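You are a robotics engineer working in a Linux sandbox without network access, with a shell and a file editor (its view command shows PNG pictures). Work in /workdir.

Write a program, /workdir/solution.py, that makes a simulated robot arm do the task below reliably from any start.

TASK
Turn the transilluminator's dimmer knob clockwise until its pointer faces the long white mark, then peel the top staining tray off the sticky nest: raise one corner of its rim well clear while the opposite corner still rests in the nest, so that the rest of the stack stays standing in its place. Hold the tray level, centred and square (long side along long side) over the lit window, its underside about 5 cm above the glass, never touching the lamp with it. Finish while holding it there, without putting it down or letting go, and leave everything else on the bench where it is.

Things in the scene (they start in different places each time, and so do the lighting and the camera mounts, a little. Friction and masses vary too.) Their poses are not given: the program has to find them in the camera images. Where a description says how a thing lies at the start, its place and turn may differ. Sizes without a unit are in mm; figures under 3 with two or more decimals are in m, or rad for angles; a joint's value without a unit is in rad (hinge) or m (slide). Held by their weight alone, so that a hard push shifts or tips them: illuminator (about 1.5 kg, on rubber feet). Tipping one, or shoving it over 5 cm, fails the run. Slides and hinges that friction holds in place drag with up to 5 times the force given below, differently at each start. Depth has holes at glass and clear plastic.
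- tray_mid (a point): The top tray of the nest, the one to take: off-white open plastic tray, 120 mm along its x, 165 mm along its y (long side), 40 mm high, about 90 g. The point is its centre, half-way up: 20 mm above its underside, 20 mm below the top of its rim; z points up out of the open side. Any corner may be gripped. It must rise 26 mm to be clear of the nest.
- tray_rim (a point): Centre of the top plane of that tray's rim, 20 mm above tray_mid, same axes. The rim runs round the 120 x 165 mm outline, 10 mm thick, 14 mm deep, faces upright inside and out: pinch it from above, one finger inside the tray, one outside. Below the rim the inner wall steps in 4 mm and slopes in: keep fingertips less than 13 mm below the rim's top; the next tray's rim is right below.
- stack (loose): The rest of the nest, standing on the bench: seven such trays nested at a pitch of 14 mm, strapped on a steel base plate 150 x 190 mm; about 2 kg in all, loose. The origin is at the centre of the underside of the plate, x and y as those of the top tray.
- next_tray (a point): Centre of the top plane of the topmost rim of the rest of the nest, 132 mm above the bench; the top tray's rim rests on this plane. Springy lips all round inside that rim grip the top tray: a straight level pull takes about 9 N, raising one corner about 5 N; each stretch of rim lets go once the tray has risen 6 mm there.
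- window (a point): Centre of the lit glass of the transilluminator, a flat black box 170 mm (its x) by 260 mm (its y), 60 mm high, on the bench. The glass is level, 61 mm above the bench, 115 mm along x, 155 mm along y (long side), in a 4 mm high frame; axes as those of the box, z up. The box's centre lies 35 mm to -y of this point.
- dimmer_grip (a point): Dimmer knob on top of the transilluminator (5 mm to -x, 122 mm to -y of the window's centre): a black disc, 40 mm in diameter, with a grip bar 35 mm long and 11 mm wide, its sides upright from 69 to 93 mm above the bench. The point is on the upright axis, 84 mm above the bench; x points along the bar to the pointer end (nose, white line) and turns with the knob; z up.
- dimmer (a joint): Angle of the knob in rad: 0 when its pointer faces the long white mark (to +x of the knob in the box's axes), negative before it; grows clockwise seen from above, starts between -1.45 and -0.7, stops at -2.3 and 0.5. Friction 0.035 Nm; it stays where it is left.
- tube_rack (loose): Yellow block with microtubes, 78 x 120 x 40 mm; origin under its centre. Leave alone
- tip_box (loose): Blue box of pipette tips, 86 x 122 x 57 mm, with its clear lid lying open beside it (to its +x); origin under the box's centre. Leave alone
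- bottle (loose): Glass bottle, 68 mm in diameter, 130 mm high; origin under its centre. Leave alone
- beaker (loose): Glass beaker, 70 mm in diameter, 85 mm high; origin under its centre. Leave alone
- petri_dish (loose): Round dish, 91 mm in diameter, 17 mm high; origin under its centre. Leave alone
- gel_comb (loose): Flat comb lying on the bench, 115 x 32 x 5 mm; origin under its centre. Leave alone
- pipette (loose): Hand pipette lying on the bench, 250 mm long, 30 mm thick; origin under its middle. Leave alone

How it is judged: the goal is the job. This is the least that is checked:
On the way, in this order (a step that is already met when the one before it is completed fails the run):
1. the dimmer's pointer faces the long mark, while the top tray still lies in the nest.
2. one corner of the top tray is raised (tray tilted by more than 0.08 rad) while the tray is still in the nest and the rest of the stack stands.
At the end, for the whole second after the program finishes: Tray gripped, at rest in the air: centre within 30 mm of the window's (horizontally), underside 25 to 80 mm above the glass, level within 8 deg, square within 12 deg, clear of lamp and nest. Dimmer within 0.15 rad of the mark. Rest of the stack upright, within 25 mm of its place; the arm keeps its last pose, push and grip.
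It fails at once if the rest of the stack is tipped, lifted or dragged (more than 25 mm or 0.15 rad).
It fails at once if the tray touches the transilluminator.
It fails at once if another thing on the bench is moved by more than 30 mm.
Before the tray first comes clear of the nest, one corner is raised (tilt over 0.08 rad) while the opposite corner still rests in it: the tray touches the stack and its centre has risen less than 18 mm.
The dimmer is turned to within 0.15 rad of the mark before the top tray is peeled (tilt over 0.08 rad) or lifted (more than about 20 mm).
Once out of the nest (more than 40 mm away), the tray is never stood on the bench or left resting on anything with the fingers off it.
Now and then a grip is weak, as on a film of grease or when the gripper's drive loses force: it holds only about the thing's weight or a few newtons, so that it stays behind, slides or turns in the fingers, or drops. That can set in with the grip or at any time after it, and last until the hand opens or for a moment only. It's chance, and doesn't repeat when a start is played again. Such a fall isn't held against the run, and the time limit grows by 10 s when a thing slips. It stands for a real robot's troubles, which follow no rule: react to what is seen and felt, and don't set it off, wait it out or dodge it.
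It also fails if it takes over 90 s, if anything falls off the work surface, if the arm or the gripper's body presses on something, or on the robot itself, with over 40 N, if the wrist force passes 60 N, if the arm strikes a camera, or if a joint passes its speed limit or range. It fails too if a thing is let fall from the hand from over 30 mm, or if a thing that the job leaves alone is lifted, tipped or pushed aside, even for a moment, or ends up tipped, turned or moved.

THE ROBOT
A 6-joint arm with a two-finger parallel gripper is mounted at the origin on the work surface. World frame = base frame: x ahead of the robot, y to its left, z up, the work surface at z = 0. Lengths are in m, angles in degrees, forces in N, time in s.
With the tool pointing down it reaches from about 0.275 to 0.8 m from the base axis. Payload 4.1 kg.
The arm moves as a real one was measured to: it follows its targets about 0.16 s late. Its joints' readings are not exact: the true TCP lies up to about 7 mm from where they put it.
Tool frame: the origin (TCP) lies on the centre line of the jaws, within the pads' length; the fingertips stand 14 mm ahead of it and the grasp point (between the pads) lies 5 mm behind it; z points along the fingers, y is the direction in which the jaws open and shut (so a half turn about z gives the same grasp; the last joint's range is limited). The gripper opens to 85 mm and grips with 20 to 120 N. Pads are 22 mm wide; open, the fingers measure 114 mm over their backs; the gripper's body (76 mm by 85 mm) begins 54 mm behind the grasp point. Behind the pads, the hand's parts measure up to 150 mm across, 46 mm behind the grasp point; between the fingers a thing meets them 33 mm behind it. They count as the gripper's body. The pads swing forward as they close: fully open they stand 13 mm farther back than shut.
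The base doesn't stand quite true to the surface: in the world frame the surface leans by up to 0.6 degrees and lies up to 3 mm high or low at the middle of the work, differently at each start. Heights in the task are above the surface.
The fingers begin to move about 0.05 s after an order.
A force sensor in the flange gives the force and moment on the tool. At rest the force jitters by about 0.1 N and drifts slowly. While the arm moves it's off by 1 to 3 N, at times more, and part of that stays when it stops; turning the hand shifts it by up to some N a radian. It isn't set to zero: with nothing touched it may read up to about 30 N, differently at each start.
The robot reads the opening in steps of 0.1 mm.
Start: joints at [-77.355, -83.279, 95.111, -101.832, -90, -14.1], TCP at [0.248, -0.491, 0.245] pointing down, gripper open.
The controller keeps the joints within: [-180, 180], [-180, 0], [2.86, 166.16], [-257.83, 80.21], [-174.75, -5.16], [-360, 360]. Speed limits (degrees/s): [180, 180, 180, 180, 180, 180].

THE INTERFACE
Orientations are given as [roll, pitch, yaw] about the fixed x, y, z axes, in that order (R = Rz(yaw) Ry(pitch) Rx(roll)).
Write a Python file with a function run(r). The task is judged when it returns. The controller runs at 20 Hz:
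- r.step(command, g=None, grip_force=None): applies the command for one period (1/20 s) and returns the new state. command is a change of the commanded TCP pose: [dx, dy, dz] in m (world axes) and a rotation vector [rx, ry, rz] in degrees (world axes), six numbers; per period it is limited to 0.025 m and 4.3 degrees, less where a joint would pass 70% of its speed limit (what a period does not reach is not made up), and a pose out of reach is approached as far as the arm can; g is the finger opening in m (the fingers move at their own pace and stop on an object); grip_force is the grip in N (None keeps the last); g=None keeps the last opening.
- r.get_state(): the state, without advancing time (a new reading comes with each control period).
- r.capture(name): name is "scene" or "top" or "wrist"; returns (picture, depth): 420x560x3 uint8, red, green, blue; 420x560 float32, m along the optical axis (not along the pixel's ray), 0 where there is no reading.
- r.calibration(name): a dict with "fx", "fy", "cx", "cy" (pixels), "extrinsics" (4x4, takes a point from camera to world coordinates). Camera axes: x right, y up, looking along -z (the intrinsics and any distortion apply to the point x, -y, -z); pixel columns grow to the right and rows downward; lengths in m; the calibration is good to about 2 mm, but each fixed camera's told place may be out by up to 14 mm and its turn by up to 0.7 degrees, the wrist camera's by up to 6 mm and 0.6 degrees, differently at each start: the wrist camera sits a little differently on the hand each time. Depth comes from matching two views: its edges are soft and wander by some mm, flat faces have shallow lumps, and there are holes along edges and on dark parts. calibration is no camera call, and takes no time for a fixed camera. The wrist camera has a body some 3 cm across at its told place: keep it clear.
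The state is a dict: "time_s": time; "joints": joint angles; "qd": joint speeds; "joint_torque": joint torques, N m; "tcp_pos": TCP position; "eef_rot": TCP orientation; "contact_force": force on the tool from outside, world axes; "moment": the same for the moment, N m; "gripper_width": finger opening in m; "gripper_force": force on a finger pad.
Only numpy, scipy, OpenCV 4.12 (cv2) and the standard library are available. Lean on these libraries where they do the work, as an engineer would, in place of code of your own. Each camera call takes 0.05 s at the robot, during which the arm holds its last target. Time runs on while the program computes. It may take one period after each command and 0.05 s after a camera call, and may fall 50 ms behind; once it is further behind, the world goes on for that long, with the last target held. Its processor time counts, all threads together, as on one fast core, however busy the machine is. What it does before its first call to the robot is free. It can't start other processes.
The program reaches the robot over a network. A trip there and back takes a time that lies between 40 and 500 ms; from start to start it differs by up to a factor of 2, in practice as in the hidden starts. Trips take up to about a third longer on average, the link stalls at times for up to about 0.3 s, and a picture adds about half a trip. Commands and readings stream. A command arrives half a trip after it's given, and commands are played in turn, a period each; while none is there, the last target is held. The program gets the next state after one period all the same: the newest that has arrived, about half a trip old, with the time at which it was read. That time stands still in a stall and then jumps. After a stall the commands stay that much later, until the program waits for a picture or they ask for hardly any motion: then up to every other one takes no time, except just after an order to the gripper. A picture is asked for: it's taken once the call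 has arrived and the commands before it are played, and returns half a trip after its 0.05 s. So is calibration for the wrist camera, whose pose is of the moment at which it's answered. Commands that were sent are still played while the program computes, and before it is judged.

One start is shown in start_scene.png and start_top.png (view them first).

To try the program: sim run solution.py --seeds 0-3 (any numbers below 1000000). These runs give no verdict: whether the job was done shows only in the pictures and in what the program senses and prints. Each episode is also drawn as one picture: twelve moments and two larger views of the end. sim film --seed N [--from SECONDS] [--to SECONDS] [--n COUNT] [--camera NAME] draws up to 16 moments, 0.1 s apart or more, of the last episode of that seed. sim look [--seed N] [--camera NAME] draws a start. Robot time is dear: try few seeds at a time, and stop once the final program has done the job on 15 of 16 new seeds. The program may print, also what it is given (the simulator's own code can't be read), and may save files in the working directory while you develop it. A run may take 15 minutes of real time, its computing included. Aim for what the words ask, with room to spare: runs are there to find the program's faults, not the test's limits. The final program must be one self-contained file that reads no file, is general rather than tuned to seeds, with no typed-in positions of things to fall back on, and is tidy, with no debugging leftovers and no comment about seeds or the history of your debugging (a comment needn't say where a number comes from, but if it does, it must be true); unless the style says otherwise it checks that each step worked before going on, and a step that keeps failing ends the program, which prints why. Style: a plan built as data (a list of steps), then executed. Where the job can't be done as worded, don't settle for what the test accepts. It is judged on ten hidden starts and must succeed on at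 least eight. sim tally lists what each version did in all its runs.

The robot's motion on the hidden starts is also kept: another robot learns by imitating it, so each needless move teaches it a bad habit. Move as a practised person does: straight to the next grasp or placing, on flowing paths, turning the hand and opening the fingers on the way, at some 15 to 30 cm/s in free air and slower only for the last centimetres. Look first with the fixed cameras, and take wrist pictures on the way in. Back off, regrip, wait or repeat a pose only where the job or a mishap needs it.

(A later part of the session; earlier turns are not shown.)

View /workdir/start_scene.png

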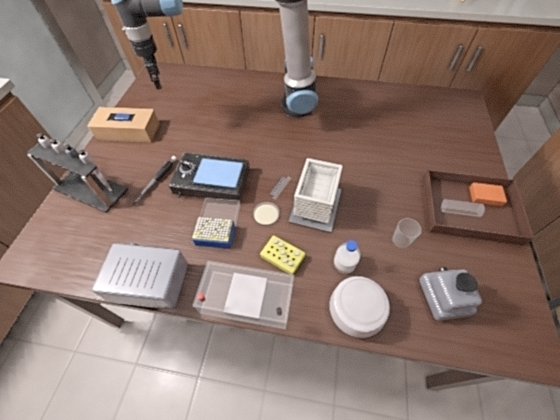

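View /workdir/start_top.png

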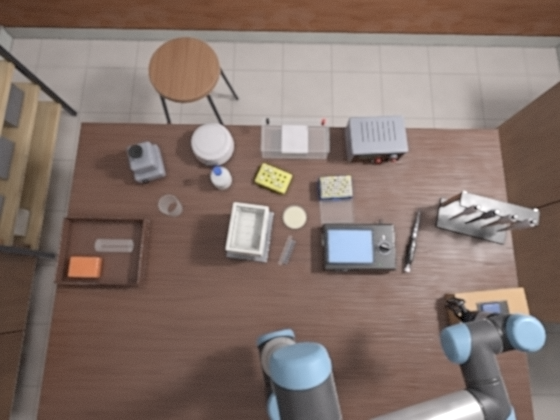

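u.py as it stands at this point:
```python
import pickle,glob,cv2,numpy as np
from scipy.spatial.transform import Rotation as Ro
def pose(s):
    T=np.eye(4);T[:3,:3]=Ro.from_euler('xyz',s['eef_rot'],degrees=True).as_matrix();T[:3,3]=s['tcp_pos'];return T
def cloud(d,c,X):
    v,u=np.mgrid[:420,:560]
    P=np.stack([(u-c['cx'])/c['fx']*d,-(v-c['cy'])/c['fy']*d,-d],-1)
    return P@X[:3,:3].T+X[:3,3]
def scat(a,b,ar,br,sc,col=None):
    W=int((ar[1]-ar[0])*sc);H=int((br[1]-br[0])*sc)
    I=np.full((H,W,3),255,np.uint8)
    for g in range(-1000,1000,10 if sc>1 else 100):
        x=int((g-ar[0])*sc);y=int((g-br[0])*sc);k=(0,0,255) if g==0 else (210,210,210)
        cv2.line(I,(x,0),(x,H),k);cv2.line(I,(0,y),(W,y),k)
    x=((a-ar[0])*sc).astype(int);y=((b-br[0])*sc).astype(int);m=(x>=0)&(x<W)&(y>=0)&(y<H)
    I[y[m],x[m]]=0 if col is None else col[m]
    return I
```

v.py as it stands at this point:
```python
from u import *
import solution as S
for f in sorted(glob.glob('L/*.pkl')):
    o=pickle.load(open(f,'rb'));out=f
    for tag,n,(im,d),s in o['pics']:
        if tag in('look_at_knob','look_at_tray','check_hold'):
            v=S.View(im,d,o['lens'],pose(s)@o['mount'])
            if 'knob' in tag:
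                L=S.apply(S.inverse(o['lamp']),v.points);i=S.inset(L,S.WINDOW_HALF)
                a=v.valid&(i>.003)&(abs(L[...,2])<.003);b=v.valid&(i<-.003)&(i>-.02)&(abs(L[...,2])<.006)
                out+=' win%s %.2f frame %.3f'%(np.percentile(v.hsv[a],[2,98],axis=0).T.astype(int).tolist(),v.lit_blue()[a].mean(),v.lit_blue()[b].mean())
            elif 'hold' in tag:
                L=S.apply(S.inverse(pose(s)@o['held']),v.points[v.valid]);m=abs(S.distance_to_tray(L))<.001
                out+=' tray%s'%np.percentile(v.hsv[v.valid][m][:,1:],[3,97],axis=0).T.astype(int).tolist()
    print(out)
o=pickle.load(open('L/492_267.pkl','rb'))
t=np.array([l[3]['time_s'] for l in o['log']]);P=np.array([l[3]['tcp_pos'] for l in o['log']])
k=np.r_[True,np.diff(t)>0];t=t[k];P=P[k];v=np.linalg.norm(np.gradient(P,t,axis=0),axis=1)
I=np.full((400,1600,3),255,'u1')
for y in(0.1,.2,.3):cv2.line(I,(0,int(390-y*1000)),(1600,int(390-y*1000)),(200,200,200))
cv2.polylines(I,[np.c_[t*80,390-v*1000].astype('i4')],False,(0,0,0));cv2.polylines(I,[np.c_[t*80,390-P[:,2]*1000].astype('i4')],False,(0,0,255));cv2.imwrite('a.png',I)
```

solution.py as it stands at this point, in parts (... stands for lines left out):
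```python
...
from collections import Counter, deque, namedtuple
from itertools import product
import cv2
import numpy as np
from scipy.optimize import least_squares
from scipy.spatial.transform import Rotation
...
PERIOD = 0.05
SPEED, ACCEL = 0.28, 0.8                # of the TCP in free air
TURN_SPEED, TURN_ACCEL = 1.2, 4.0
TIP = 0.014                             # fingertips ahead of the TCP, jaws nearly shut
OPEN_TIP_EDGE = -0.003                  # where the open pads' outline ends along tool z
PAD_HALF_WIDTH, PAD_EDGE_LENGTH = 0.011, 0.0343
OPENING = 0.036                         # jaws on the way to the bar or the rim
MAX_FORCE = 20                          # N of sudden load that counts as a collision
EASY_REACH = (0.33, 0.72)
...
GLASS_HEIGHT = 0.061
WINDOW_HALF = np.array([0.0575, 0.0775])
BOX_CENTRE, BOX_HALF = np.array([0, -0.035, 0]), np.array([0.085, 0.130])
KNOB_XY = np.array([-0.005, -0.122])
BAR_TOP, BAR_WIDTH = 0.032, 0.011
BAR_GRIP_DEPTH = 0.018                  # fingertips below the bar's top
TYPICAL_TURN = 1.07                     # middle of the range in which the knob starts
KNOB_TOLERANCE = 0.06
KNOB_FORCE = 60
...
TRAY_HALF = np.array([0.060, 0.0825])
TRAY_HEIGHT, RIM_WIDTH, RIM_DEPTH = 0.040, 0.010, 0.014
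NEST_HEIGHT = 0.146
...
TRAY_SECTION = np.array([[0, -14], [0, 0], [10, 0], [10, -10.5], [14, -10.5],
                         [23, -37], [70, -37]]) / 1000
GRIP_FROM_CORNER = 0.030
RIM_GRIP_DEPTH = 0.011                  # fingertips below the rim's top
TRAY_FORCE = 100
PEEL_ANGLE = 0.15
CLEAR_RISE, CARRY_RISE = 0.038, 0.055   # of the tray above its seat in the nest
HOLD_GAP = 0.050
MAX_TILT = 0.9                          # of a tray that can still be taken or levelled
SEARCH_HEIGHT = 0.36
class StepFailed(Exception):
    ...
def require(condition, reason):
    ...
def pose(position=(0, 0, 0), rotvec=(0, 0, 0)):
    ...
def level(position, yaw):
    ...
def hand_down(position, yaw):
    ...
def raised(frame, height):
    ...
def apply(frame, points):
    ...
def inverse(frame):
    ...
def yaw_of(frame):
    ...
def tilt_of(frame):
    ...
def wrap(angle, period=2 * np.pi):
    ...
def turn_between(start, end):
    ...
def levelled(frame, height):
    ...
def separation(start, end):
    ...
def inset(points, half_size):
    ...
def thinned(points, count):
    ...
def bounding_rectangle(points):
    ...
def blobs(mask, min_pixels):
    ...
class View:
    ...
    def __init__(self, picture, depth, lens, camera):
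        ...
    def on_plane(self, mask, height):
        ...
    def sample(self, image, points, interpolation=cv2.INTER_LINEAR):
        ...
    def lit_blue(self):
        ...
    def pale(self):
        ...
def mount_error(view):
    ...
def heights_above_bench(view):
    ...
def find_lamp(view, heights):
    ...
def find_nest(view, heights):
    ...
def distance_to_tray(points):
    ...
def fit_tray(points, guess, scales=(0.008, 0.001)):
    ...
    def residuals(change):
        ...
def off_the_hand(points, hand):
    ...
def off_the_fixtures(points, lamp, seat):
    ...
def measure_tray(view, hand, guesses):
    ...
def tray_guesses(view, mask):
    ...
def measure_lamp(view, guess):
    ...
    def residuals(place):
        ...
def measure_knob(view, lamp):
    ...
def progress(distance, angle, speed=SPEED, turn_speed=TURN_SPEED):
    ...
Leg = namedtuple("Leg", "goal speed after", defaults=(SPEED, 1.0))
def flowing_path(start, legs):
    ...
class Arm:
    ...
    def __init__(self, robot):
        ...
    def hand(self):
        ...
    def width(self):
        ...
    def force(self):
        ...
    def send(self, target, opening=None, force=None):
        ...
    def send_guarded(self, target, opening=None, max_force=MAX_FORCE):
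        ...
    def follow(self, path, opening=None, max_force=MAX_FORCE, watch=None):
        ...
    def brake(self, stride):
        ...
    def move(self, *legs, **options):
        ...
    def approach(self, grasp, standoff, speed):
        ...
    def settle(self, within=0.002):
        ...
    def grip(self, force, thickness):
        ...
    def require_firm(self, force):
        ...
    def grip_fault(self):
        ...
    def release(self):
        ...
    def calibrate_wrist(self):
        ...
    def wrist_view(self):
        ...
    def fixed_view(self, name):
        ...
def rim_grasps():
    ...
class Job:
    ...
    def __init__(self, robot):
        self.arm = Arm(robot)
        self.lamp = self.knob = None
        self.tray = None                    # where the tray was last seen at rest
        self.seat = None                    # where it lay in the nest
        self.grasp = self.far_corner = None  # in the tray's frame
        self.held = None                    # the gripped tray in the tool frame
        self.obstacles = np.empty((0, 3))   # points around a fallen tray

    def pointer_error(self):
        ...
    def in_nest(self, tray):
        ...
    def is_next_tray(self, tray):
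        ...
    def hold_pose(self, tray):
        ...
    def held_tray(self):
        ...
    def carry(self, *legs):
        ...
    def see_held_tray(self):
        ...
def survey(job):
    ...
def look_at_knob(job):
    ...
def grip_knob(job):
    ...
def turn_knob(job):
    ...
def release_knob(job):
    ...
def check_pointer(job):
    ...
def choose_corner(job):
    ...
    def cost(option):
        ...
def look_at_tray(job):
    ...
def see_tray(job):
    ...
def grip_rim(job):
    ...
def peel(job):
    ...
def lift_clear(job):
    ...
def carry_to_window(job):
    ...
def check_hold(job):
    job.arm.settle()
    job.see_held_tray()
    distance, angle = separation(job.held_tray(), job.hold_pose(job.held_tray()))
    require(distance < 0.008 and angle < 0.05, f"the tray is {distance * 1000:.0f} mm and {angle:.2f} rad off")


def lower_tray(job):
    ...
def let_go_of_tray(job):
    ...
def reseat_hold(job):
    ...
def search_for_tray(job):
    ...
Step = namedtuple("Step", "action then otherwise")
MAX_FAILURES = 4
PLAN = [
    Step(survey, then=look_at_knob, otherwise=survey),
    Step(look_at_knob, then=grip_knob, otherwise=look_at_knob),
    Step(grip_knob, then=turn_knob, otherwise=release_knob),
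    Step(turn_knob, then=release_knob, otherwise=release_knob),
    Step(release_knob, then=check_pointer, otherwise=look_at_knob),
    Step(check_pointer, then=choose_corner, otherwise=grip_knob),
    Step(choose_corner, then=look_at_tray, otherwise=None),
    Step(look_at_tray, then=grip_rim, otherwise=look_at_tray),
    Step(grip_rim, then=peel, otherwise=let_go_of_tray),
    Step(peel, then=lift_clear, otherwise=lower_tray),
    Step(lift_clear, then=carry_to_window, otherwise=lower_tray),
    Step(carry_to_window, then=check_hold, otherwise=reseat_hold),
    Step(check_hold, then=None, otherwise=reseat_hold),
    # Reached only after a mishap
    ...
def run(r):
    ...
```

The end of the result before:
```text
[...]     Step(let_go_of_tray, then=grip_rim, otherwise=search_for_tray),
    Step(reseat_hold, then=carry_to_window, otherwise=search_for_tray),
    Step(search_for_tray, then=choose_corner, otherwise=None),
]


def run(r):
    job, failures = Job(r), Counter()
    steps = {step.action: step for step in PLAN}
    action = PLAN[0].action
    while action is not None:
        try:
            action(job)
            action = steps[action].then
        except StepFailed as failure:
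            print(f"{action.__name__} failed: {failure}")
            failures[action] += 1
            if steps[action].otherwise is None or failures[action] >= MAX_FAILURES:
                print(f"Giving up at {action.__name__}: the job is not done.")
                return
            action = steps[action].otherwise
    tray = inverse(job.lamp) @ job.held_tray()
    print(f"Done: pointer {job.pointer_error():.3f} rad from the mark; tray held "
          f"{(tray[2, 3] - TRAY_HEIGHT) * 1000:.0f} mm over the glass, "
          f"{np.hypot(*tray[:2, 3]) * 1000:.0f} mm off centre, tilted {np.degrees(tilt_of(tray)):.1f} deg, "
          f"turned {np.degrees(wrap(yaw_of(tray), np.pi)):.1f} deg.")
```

```bash
cd /workdir; python3 - <<'E'
s=open('solution.py').read()
a='''angle < 0.05, f"the tray is {distance'''
assert a in s
s=s.replace(a,'''angle < 0.05,
            f"the tray is {distance''')
s=s.replace("self.grasp = self.far_corner = None  # in the tray's frame","self.grasp = None                   # the TCP in the tray's frame\n        self.far_corner = None              # the peel's hinge point in the tray's frame")
open('solution.py','w').write(s)
E
sim run solution.py --seeds 100-107
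```

```text
seed 100: ran (18.75 s)
  peaks (forces smoothed over 0.04 s; joint_speed as a share of its limit): {'wrist_N': 14.32, 'joint_speed': 0.35}
  printed:
    carry_to_window failed: the grip changed: 9.6 mm, 11 N
    Done: pointer 0.004 rad from the mark; tray held 50 mm over the glass, 0 mm off centre, tilted 0.2 deg, turned 0.1 deg.
seed 101: ran (18.67 s)
  peaks (forces smoothed over 0.04 s; joint_speed as a share of its limit): {'wrist_N': 9.37, 'joint_speed': 0.38}
  printed:
    Done: pointer 0.019 rad from the mark; tray held 50 mm over the glass, 0 mm off centre, tilted 0.0 deg, turned -0.2 deg.
seed 102: ran (18.22 s)
  peaks (forces smoothed over 0.04 s; joint_speed as a share of its limit): {'wrist_N': 7.74, 'joint_speed': 0.38}
  printed:
    Done: pointer 0.008 rad from the mark; tray held 50 mm over the glass, 0 mm off centre, tilted 0.2 deg, turned -0.0 deg.
seed 103: ran (21.16 s)
  peaks (forces smoothed over 0.04 s; joint_speed as a share of its limit): {'wrist_N': 13.28, 'joint_speed': 0.37}
  printed:
    peel failed: the grip changed: 9.6 mm, 15 N
    Done: pointer 0.001 rad from the mark; tray held 50 mm over the glass, 0 mm off centre, tilted 0.1 deg, turned -0.2 deg.
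seed 104: ran (18.67 s)
  peaks (forces smoothed over 0.04 s; joint_speed as a share of its limit): {'wrist_N': 10.69, 'joint_speed': 0.35}
  printed:
    Done: pointer 0.006 rad from the mark; tray held 50 mm over the glass, 0 mm off centre, tilted 0.1 deg, turned -0.2 deg.
seed 105: ran (18.3 s)
  peaks (forces smoothed over 0.04 s; joint_speed as a share of its limit): {'wrist_N': 7.33, 'joint_speed': 0.38}
  printed:
    Done: pointer -0.007 rad from the mark; tray held 50 mm over the glass, 1 mm off centre, tilted 0.1 deg, turned 0.7 deg.
seed 106: ran (19.63 s)
  peaks (forces smoothed over 0.04 s; joint_speed as a share of its limit): {'wrist_N': 9.62, 'joint_speed': 0.37}
  printed:
    Done: pointer 0.011 rad from the mark; tray held 50 mm over the glass, 0 mm off centre, tilted 0.1 deg, turned 0.2 deg.
seed 107: ran (18.8 s)
  peaks (forces smoothed over 0.04 s; joint_speed as a share of its limit): {'wrist_N': 5.71, 'joint_speed': 0.38}
  printed:
    Done: pointer -0.018 rad from the mark; tray held 50 mm over the glass, 0 mm off centre, tilted 0.1 deg, turned 0.2 deg.
seed 100 drawn, picture: /workdir/pics/film_35_100.png
seed 101 drawn, picture: /workdir/pics/film_35_101.png
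seed 102 drawn, picture: /workdir/pics/film_35_102.png
seed 103 drawn, picture: /workdir/pics/film_35_103.png
seed 104 drawn, picture: /workdir/pics/film_35_104.png
seed 105 drawn, picture: /workdir/pics/film_35_105.png
seed 106 drawn, picture: /workdir/pics/film_35_106.png
seed 107 drawn, picture: /workdir/pics/film_35_107.png
8 run
```

View /workdir/pics/film_35_100.png

```bash
cd /workdir; sim film --seed 100 --from 12.5 --to 18.7 --n 16 --camera wrist; sim film --seed 105 --from 10.5 --to 14.5 --n 12 --camera scene
```

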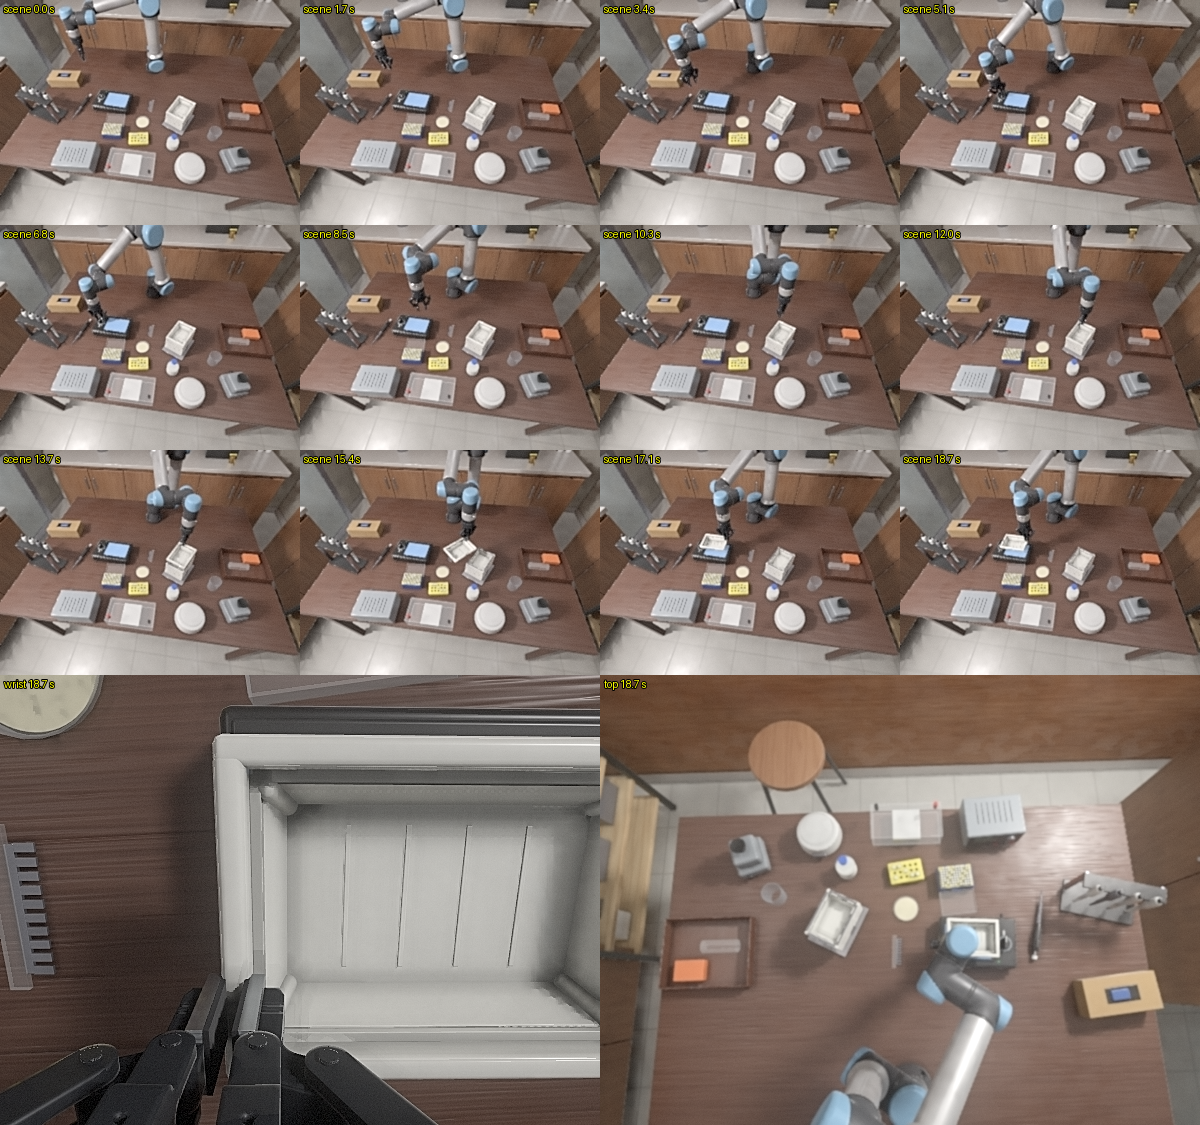

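```text
picture: /workdir/pics/part_1_100.png
picture: /workdir/pics/part_2_105.png
```

View /workdir/pics/part_1_100.png

View /workdir/pics/part_2_105.png

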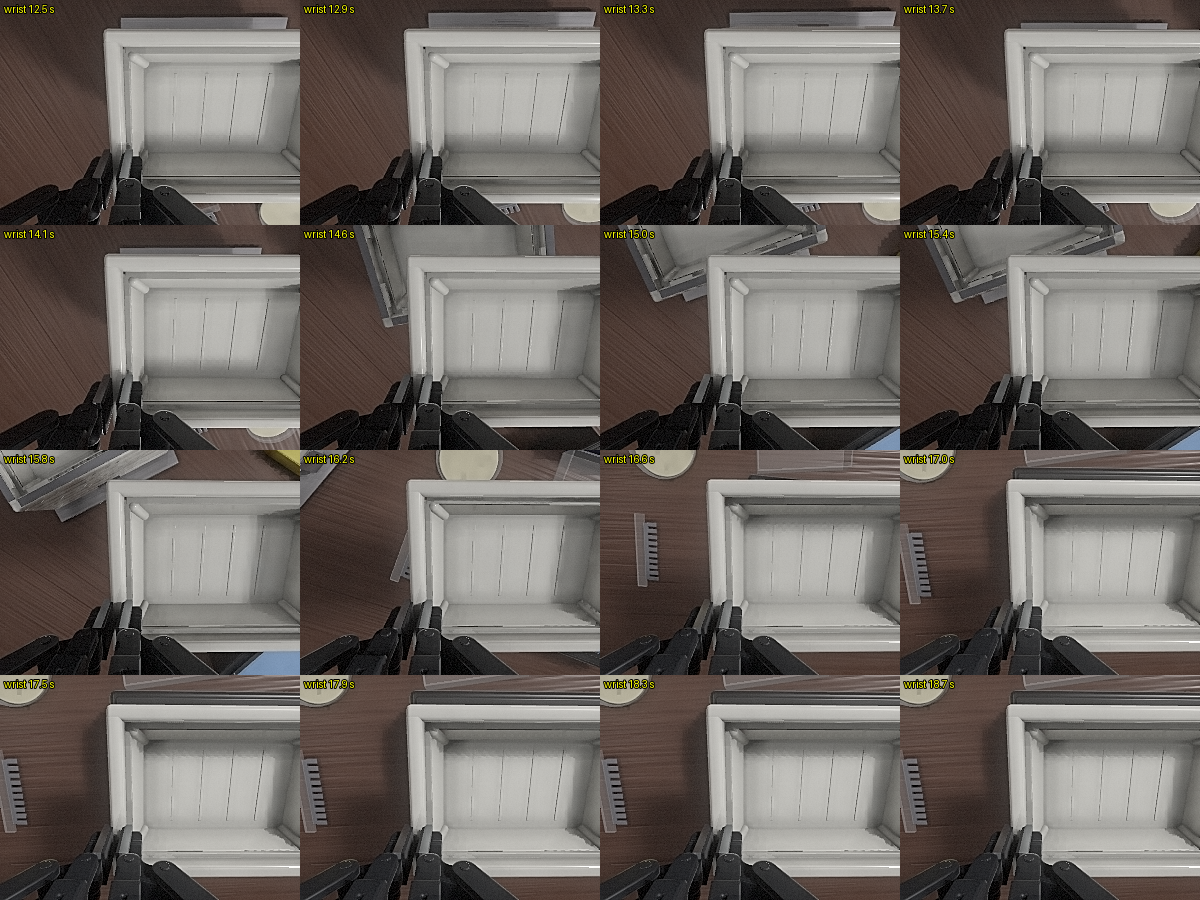

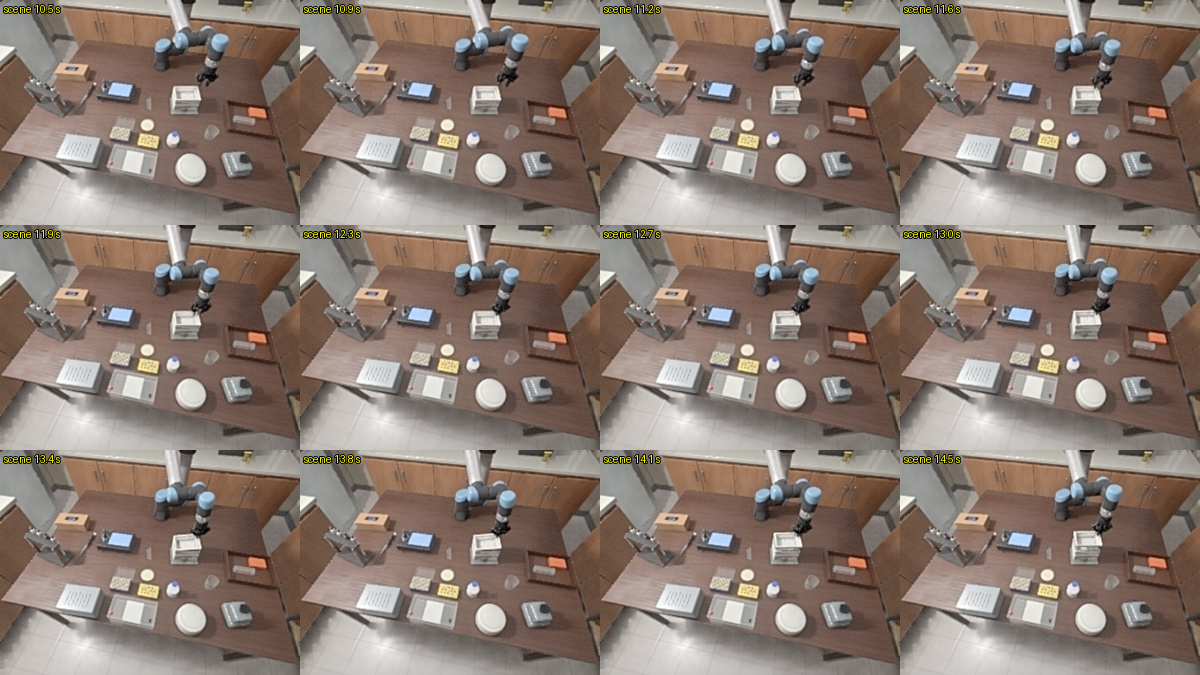

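```bash
cd /workdir; sim run solution.py --seeds 108-115
```

```text
seed 108: ran (18.46 s)
  peaks (forces smoothed over 0.04 s; joint_speed as a share of its limit): {'wrist_N': 10.11, 'joint_speed': 0.4}
  printed:
    Done: pointer 0.001 rad from the mark; tray held 50 mm over the glass, 0 mm off centre, tilted 0.1 deg, turned -0.0 deg.
seed 109: ran (18.46 s)
  peaks (forces smoothed over 0.04 s; joint_speed as a share of its limit): {'wrist_N': 8.53, 'joint_speed': 0.36}
  printed:
    Done: pointer 0.000 rad from the mark; tray held 50 mm over the glass, 0 mm off centre, tilted 0.1 deg, turned -0.1 deg.
seed 110: ran (17.34 s)
  peaks (forces smoothed over 0.04 s; joint_speed as a share of its limit): {'wrist_N': 8.92, 'joint_speed': 0.36}
  printed:
    Done: pointer 0.010 rad from the mark; tray held 50 mm over the glass, 0 mm off centre, tilted 0.1 deg, turned 0.1 deg.
seed 111: ran (19.4 s)
  peaks (forces smoothed over 0.04 s; joint_speed as a share of its limit): {'wrist_N': 8.07, 'joint_speed': 0.39}
  printed:
    Done: pointer 0.018 rad from the mark; tray held 50 mm over the glass, 0 mm off centre, tilted 0.1 deg, turned -0.1 deg.
seed 112: ran (17.44 s)
  peaks (forces smoothed over 0.04 s; joint_speed as a share of its limit): {'wrist_N': 5.8, 'joint_speed': 0.4}
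  printed:
    Done: pointer -0.020 rad from the mark; tray held 50 mm over the glass, 0 mm off centre, tilted 0.1 deg, turned 0.1 deg.
seed 113: ran (17.52 s, 0.05 s of it while the program computed)
  peaks (forces smoothed over 0.04 s; joint_speed as a share of its limit): {'wrist_N': 14.5, 'joint_speed': 0.36}
  printed:
    Done: pointer 0.002 rad from the mark; tray held 50 mm over the glass, 0 mm off centre, tilted 0.0 deg, turned -0.0 deg.
seed 114: ran (17.47 s)
  peaks (forces smoothed over 0.04 s; joint_speed as a share of its limit): {'wrist_N': 9.41, 'joint_speed': 0.38}
  printed:
    Done: pointer 0.019 rad from the mark; tray held 50 mm over the glass, 0 mm off centre, tilted 0.1 deg, turned -0.2 deg.
seed 115: ran (18.47 s)
  peaks (forces smoothed over 0.04 s; joint_speed as a share of its limit): {'wrist_N': 7.88, 'joint_speed': 0.37}
  printed:
    Done: pointer 0.004 rad from the mark; tray held 50 mm over the glass, 0 mm off centre, tilted 0.1 deg, turned 0.3 deg.
seed 108 drawn, picture: /workdir/pics/film_43_108.png
seed 109 drawn, picture: /workdir/pics/film_43_109.png
seed 110 drawn, picture: /workdir/pics/film_43_110.png
seed 111 drawn, picture: /workdir/pics/film_43_111.png
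seed 112 drawn, picture: /workdir/pics/film_43_112.png
seed 113 drawn, picture: /workdir/pics/film_43_113.png
seed 114 drawn, picture: /workdir/pics/film_43_114.png
seed 115 drawn, picture: /workdir/pics/film_43_115.png
8 run
```

```bash
cd /workdir; python3 -c "
import cv2,numpy as np,glob
A=[];B=[]
for s in range(100,116):
    I=cv2.imread(glob.glob('pics/film_*_%d.png'%s)[0]);A.append(I[760:1060,680:1130])
    a=I[:225,:300];b=I[450:675,900:];B.append(cv2.resize(cv2.absdiff(a,b)[50:200],None,fx=1.5,fy=1.5))
for n,X in(('a',A),('b',B)):cv2.imwrite(n+'.png',np.vstack([np.hstack(X[i:i+4]) for i in range(0,16,4)]))"; sim tally; grep -n -i -E "seed|open\(|debug" solution.py
```

View /workdir/a.png

View /workdir/b.png

```text
version 1, probe.py: 6 runs, on seeds 0-5; peak wrist force 0 N, highest fall 0 mm, largest shift of a thing to be left alone 0 mm
version 2, probe2.py: 4 runs, on seeds 0-3; peak wrist force 1 N, highest fall 0 mm, largest shift of a thing to be left alone 0 mm
version 3, touch.py: 3 runs, on seeds 0,3,5; peak wrist force 13 N, highest fall 0 mm, largest shift of a thing to be left alone 0 mm
version 4, dev.py: 2 runs, on seeds 0-1; peak wrist force 19 N, highest fall 0 mm, largest shift of a thing to be left alone 0 mm
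version 5, dev.py: 4 runs, on seeds 0-3; peak wrist force 9 N, highest fall 0 mm, largest shift of a thing to be left alone 0 mm
version 6, i1.py: 2 runs, on seeds 2-3; peak wrist force 8 N, highest fall 108 mm, largest shift of a thing to be left alone 1 mm
version 7, i2.py: 3 runs, on seeds 1,5; peak wrist force 55 N, highest fall 9 mm, largest shift of a thing to be left alone 0 mm
version 8, i3.py: 1 runs, on seeds 4; peak wrist force 9 N, highest fall 0 mm, largest shift of a thing to be left alone 0 mm
version 9, i4.py: 2 runs, on seeds 6-7; peak wrist force 12 N, highest fall 11 mm, largest shift of a thing to be left alone 0 mm
version 10, solution.py as it stands: 16 runs, on seeds 100-115; peak wrist force 14 N, highest fall 0 mm, largest shift of a thing to be left alone 0 mm
```

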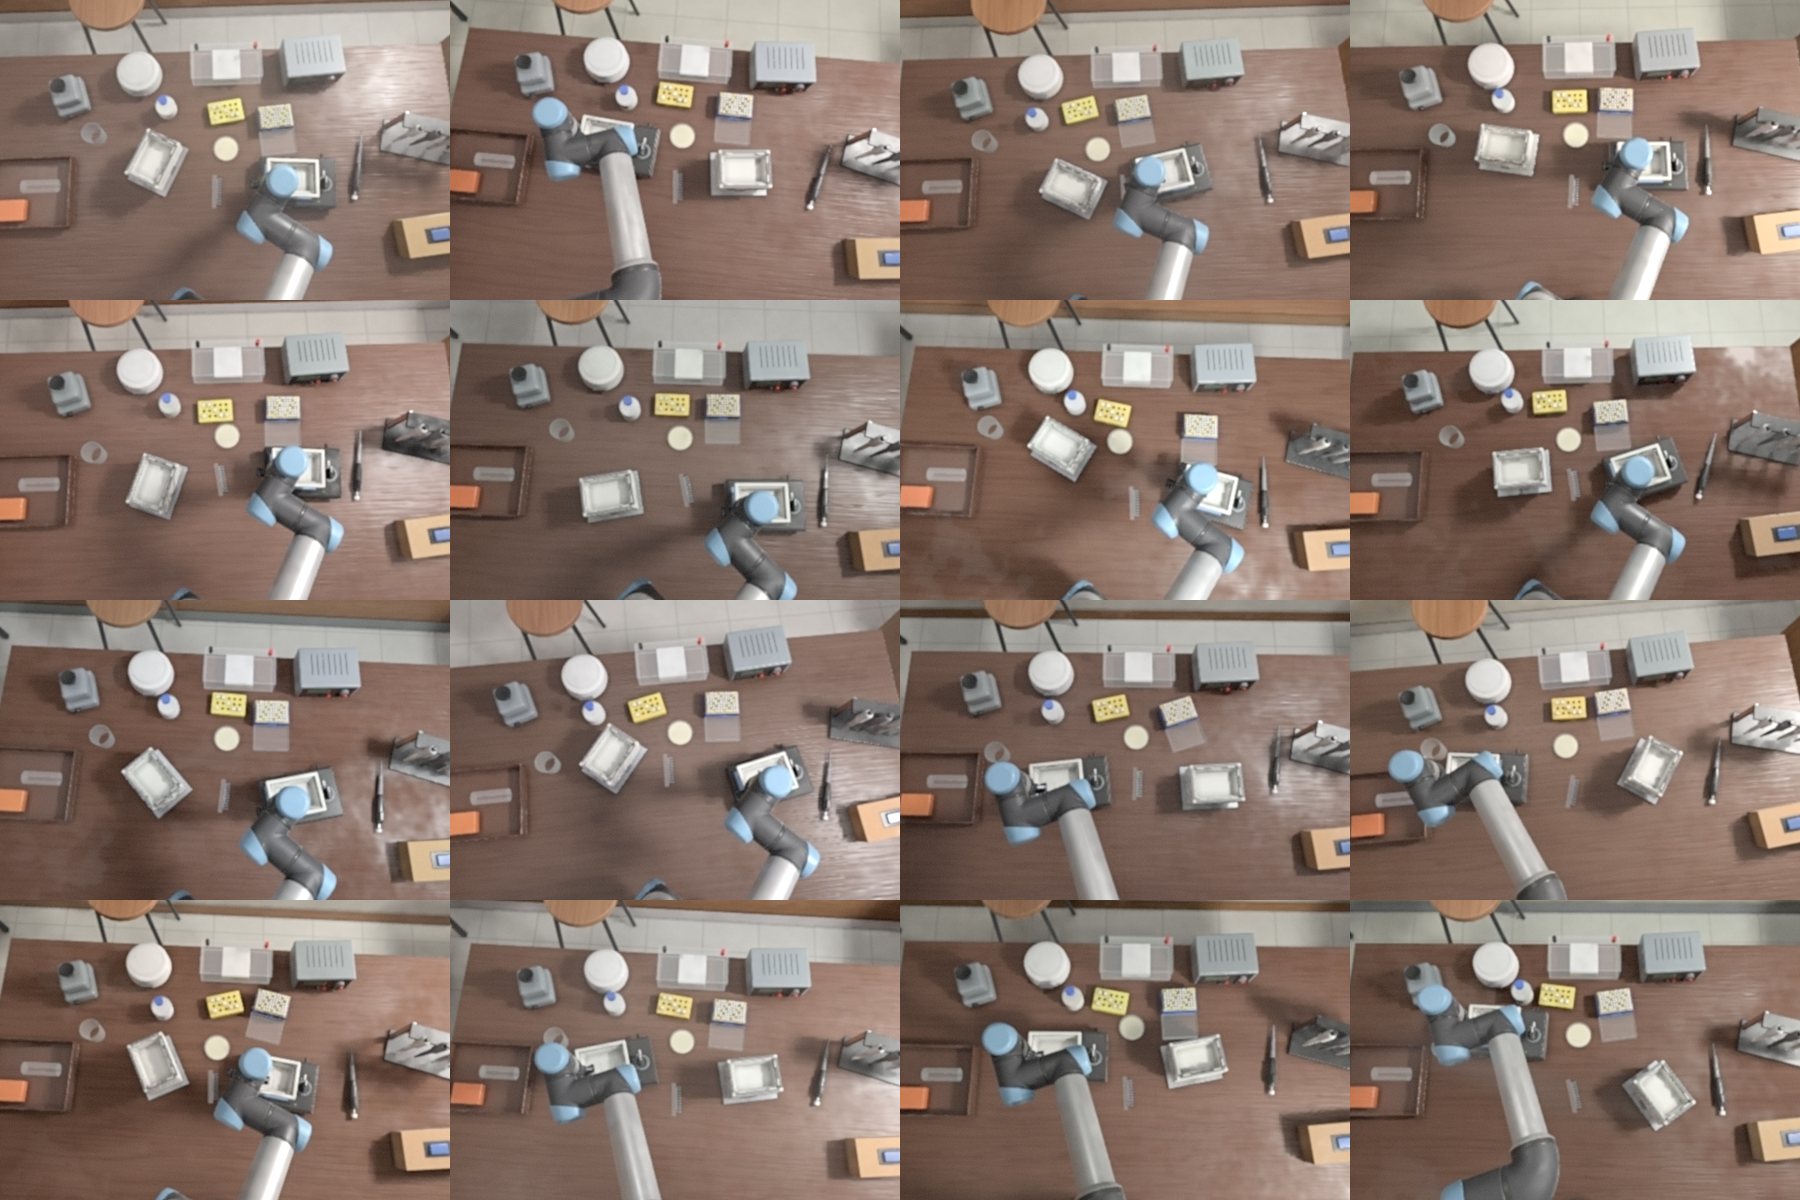

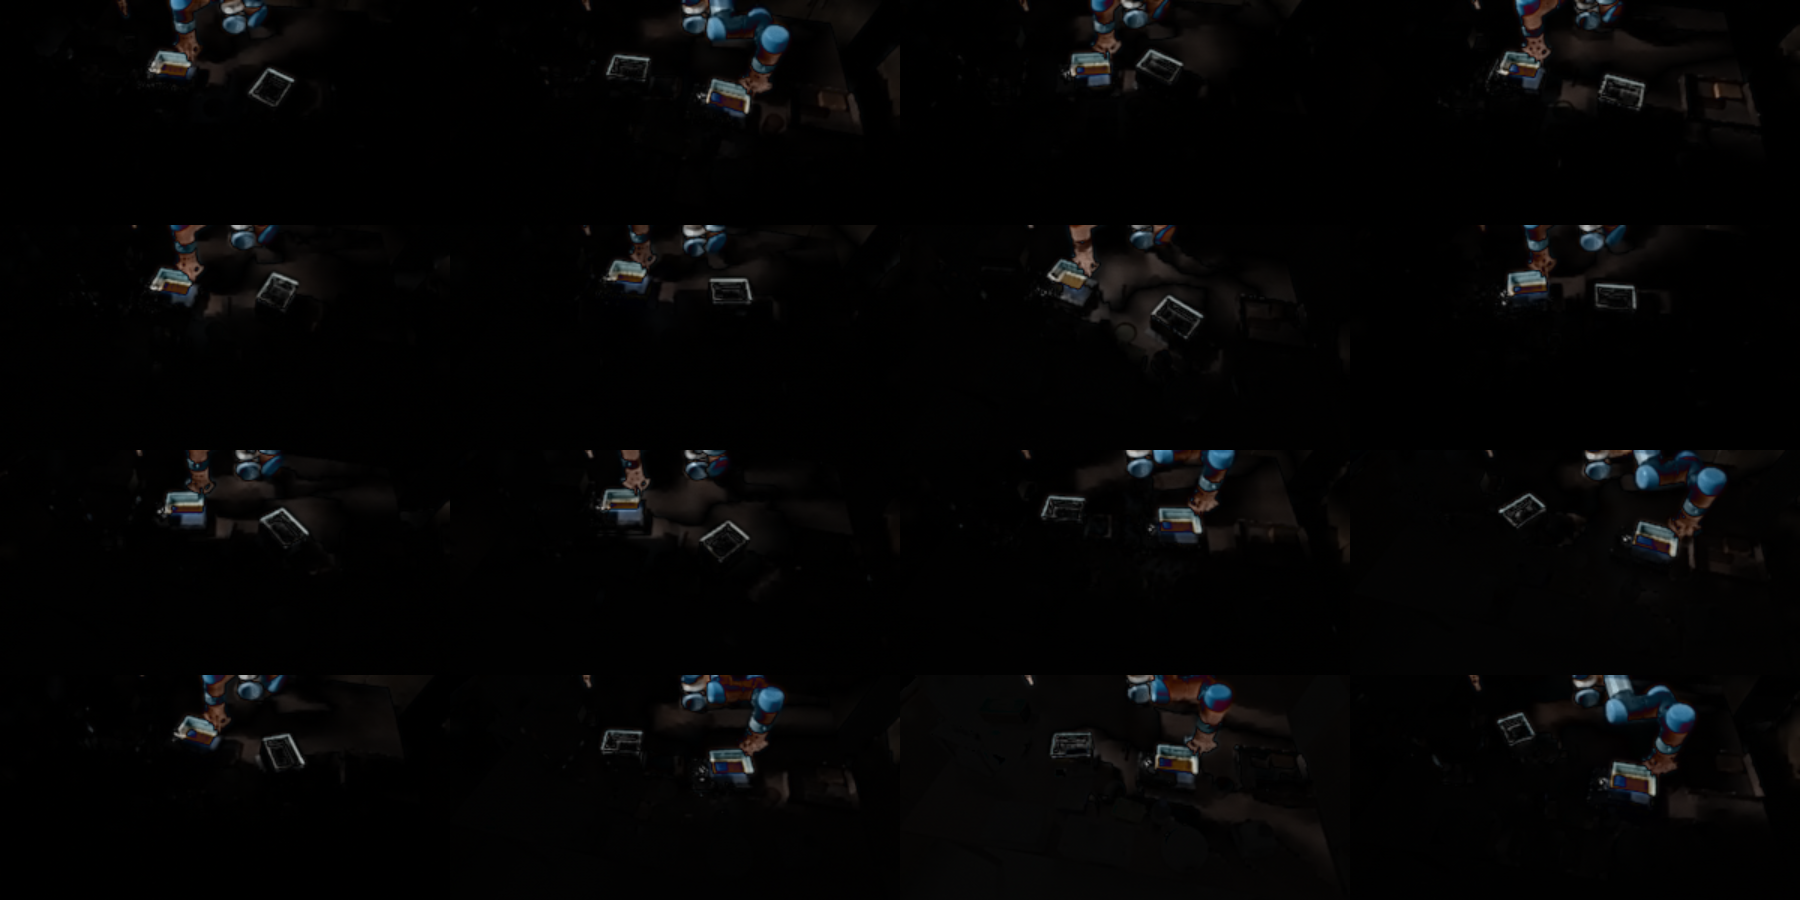

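```bash
cd /workdir; cat > v.py <<'E'
from u import *
import solution as S,types
for f in sorted(glob.glob('L/*.pkl')):
    o=pickle.load(open(f,'rb'))
    for tag,n,(im,d),s in o['pics']:
        if tag=='search_for_tray':
            arm=types.SimpleNamespace(width=lambda:0.,target=pose(s),hand=lambda:pose(s),move=lambda *a,**k:0,settle=lambda:0,wrist_view=lambda:S.View(im,d,o['lens'],pose(s)@o['mount']))
            j=S.Job.__new__(S.Job);j.arm=arm;j.lamp=o['lamp'];j.seat=o['seat'];j.grasp=o['grasp']
            S.search_for_tray(j);S.choose_corner(j);print(f,(j.tray[:3,3]*1000).round(1),(o['tray'][:3,3]*1000).round(1))
E
python3 v.py; mkdir -p dev_files; mv d L a.png b.png dev.py i?.py inj.py lg.py probe*.py t.py touch.py u.py v.py dev_files/; rm -rf __pycache__; ls; sim tally | tail -1
```

```text
L/450_334.pkl [395.2  56.8  40.8] [393.   56.4  38.2]
L/515_233.pkl [478.6 -38.3  49.2] [477.7 -36.9  47.4]
L/532_275.pkl [ 524.7 -278.3  173. ] [ 524.4 -277.6  171.8]
L/560_310.pkl [ 603.1 -348.   171. ] [ 601.6 -348.2  166.6]
dev_files
pics
solution.py
start_scene.png
start_top.png
version 10, solution.py as it stands: 16 runs, on seeds 100-115; peak wrist force 14 N, highest fall 0 mm, largest shift of a thing to be left alone 0 mm
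```

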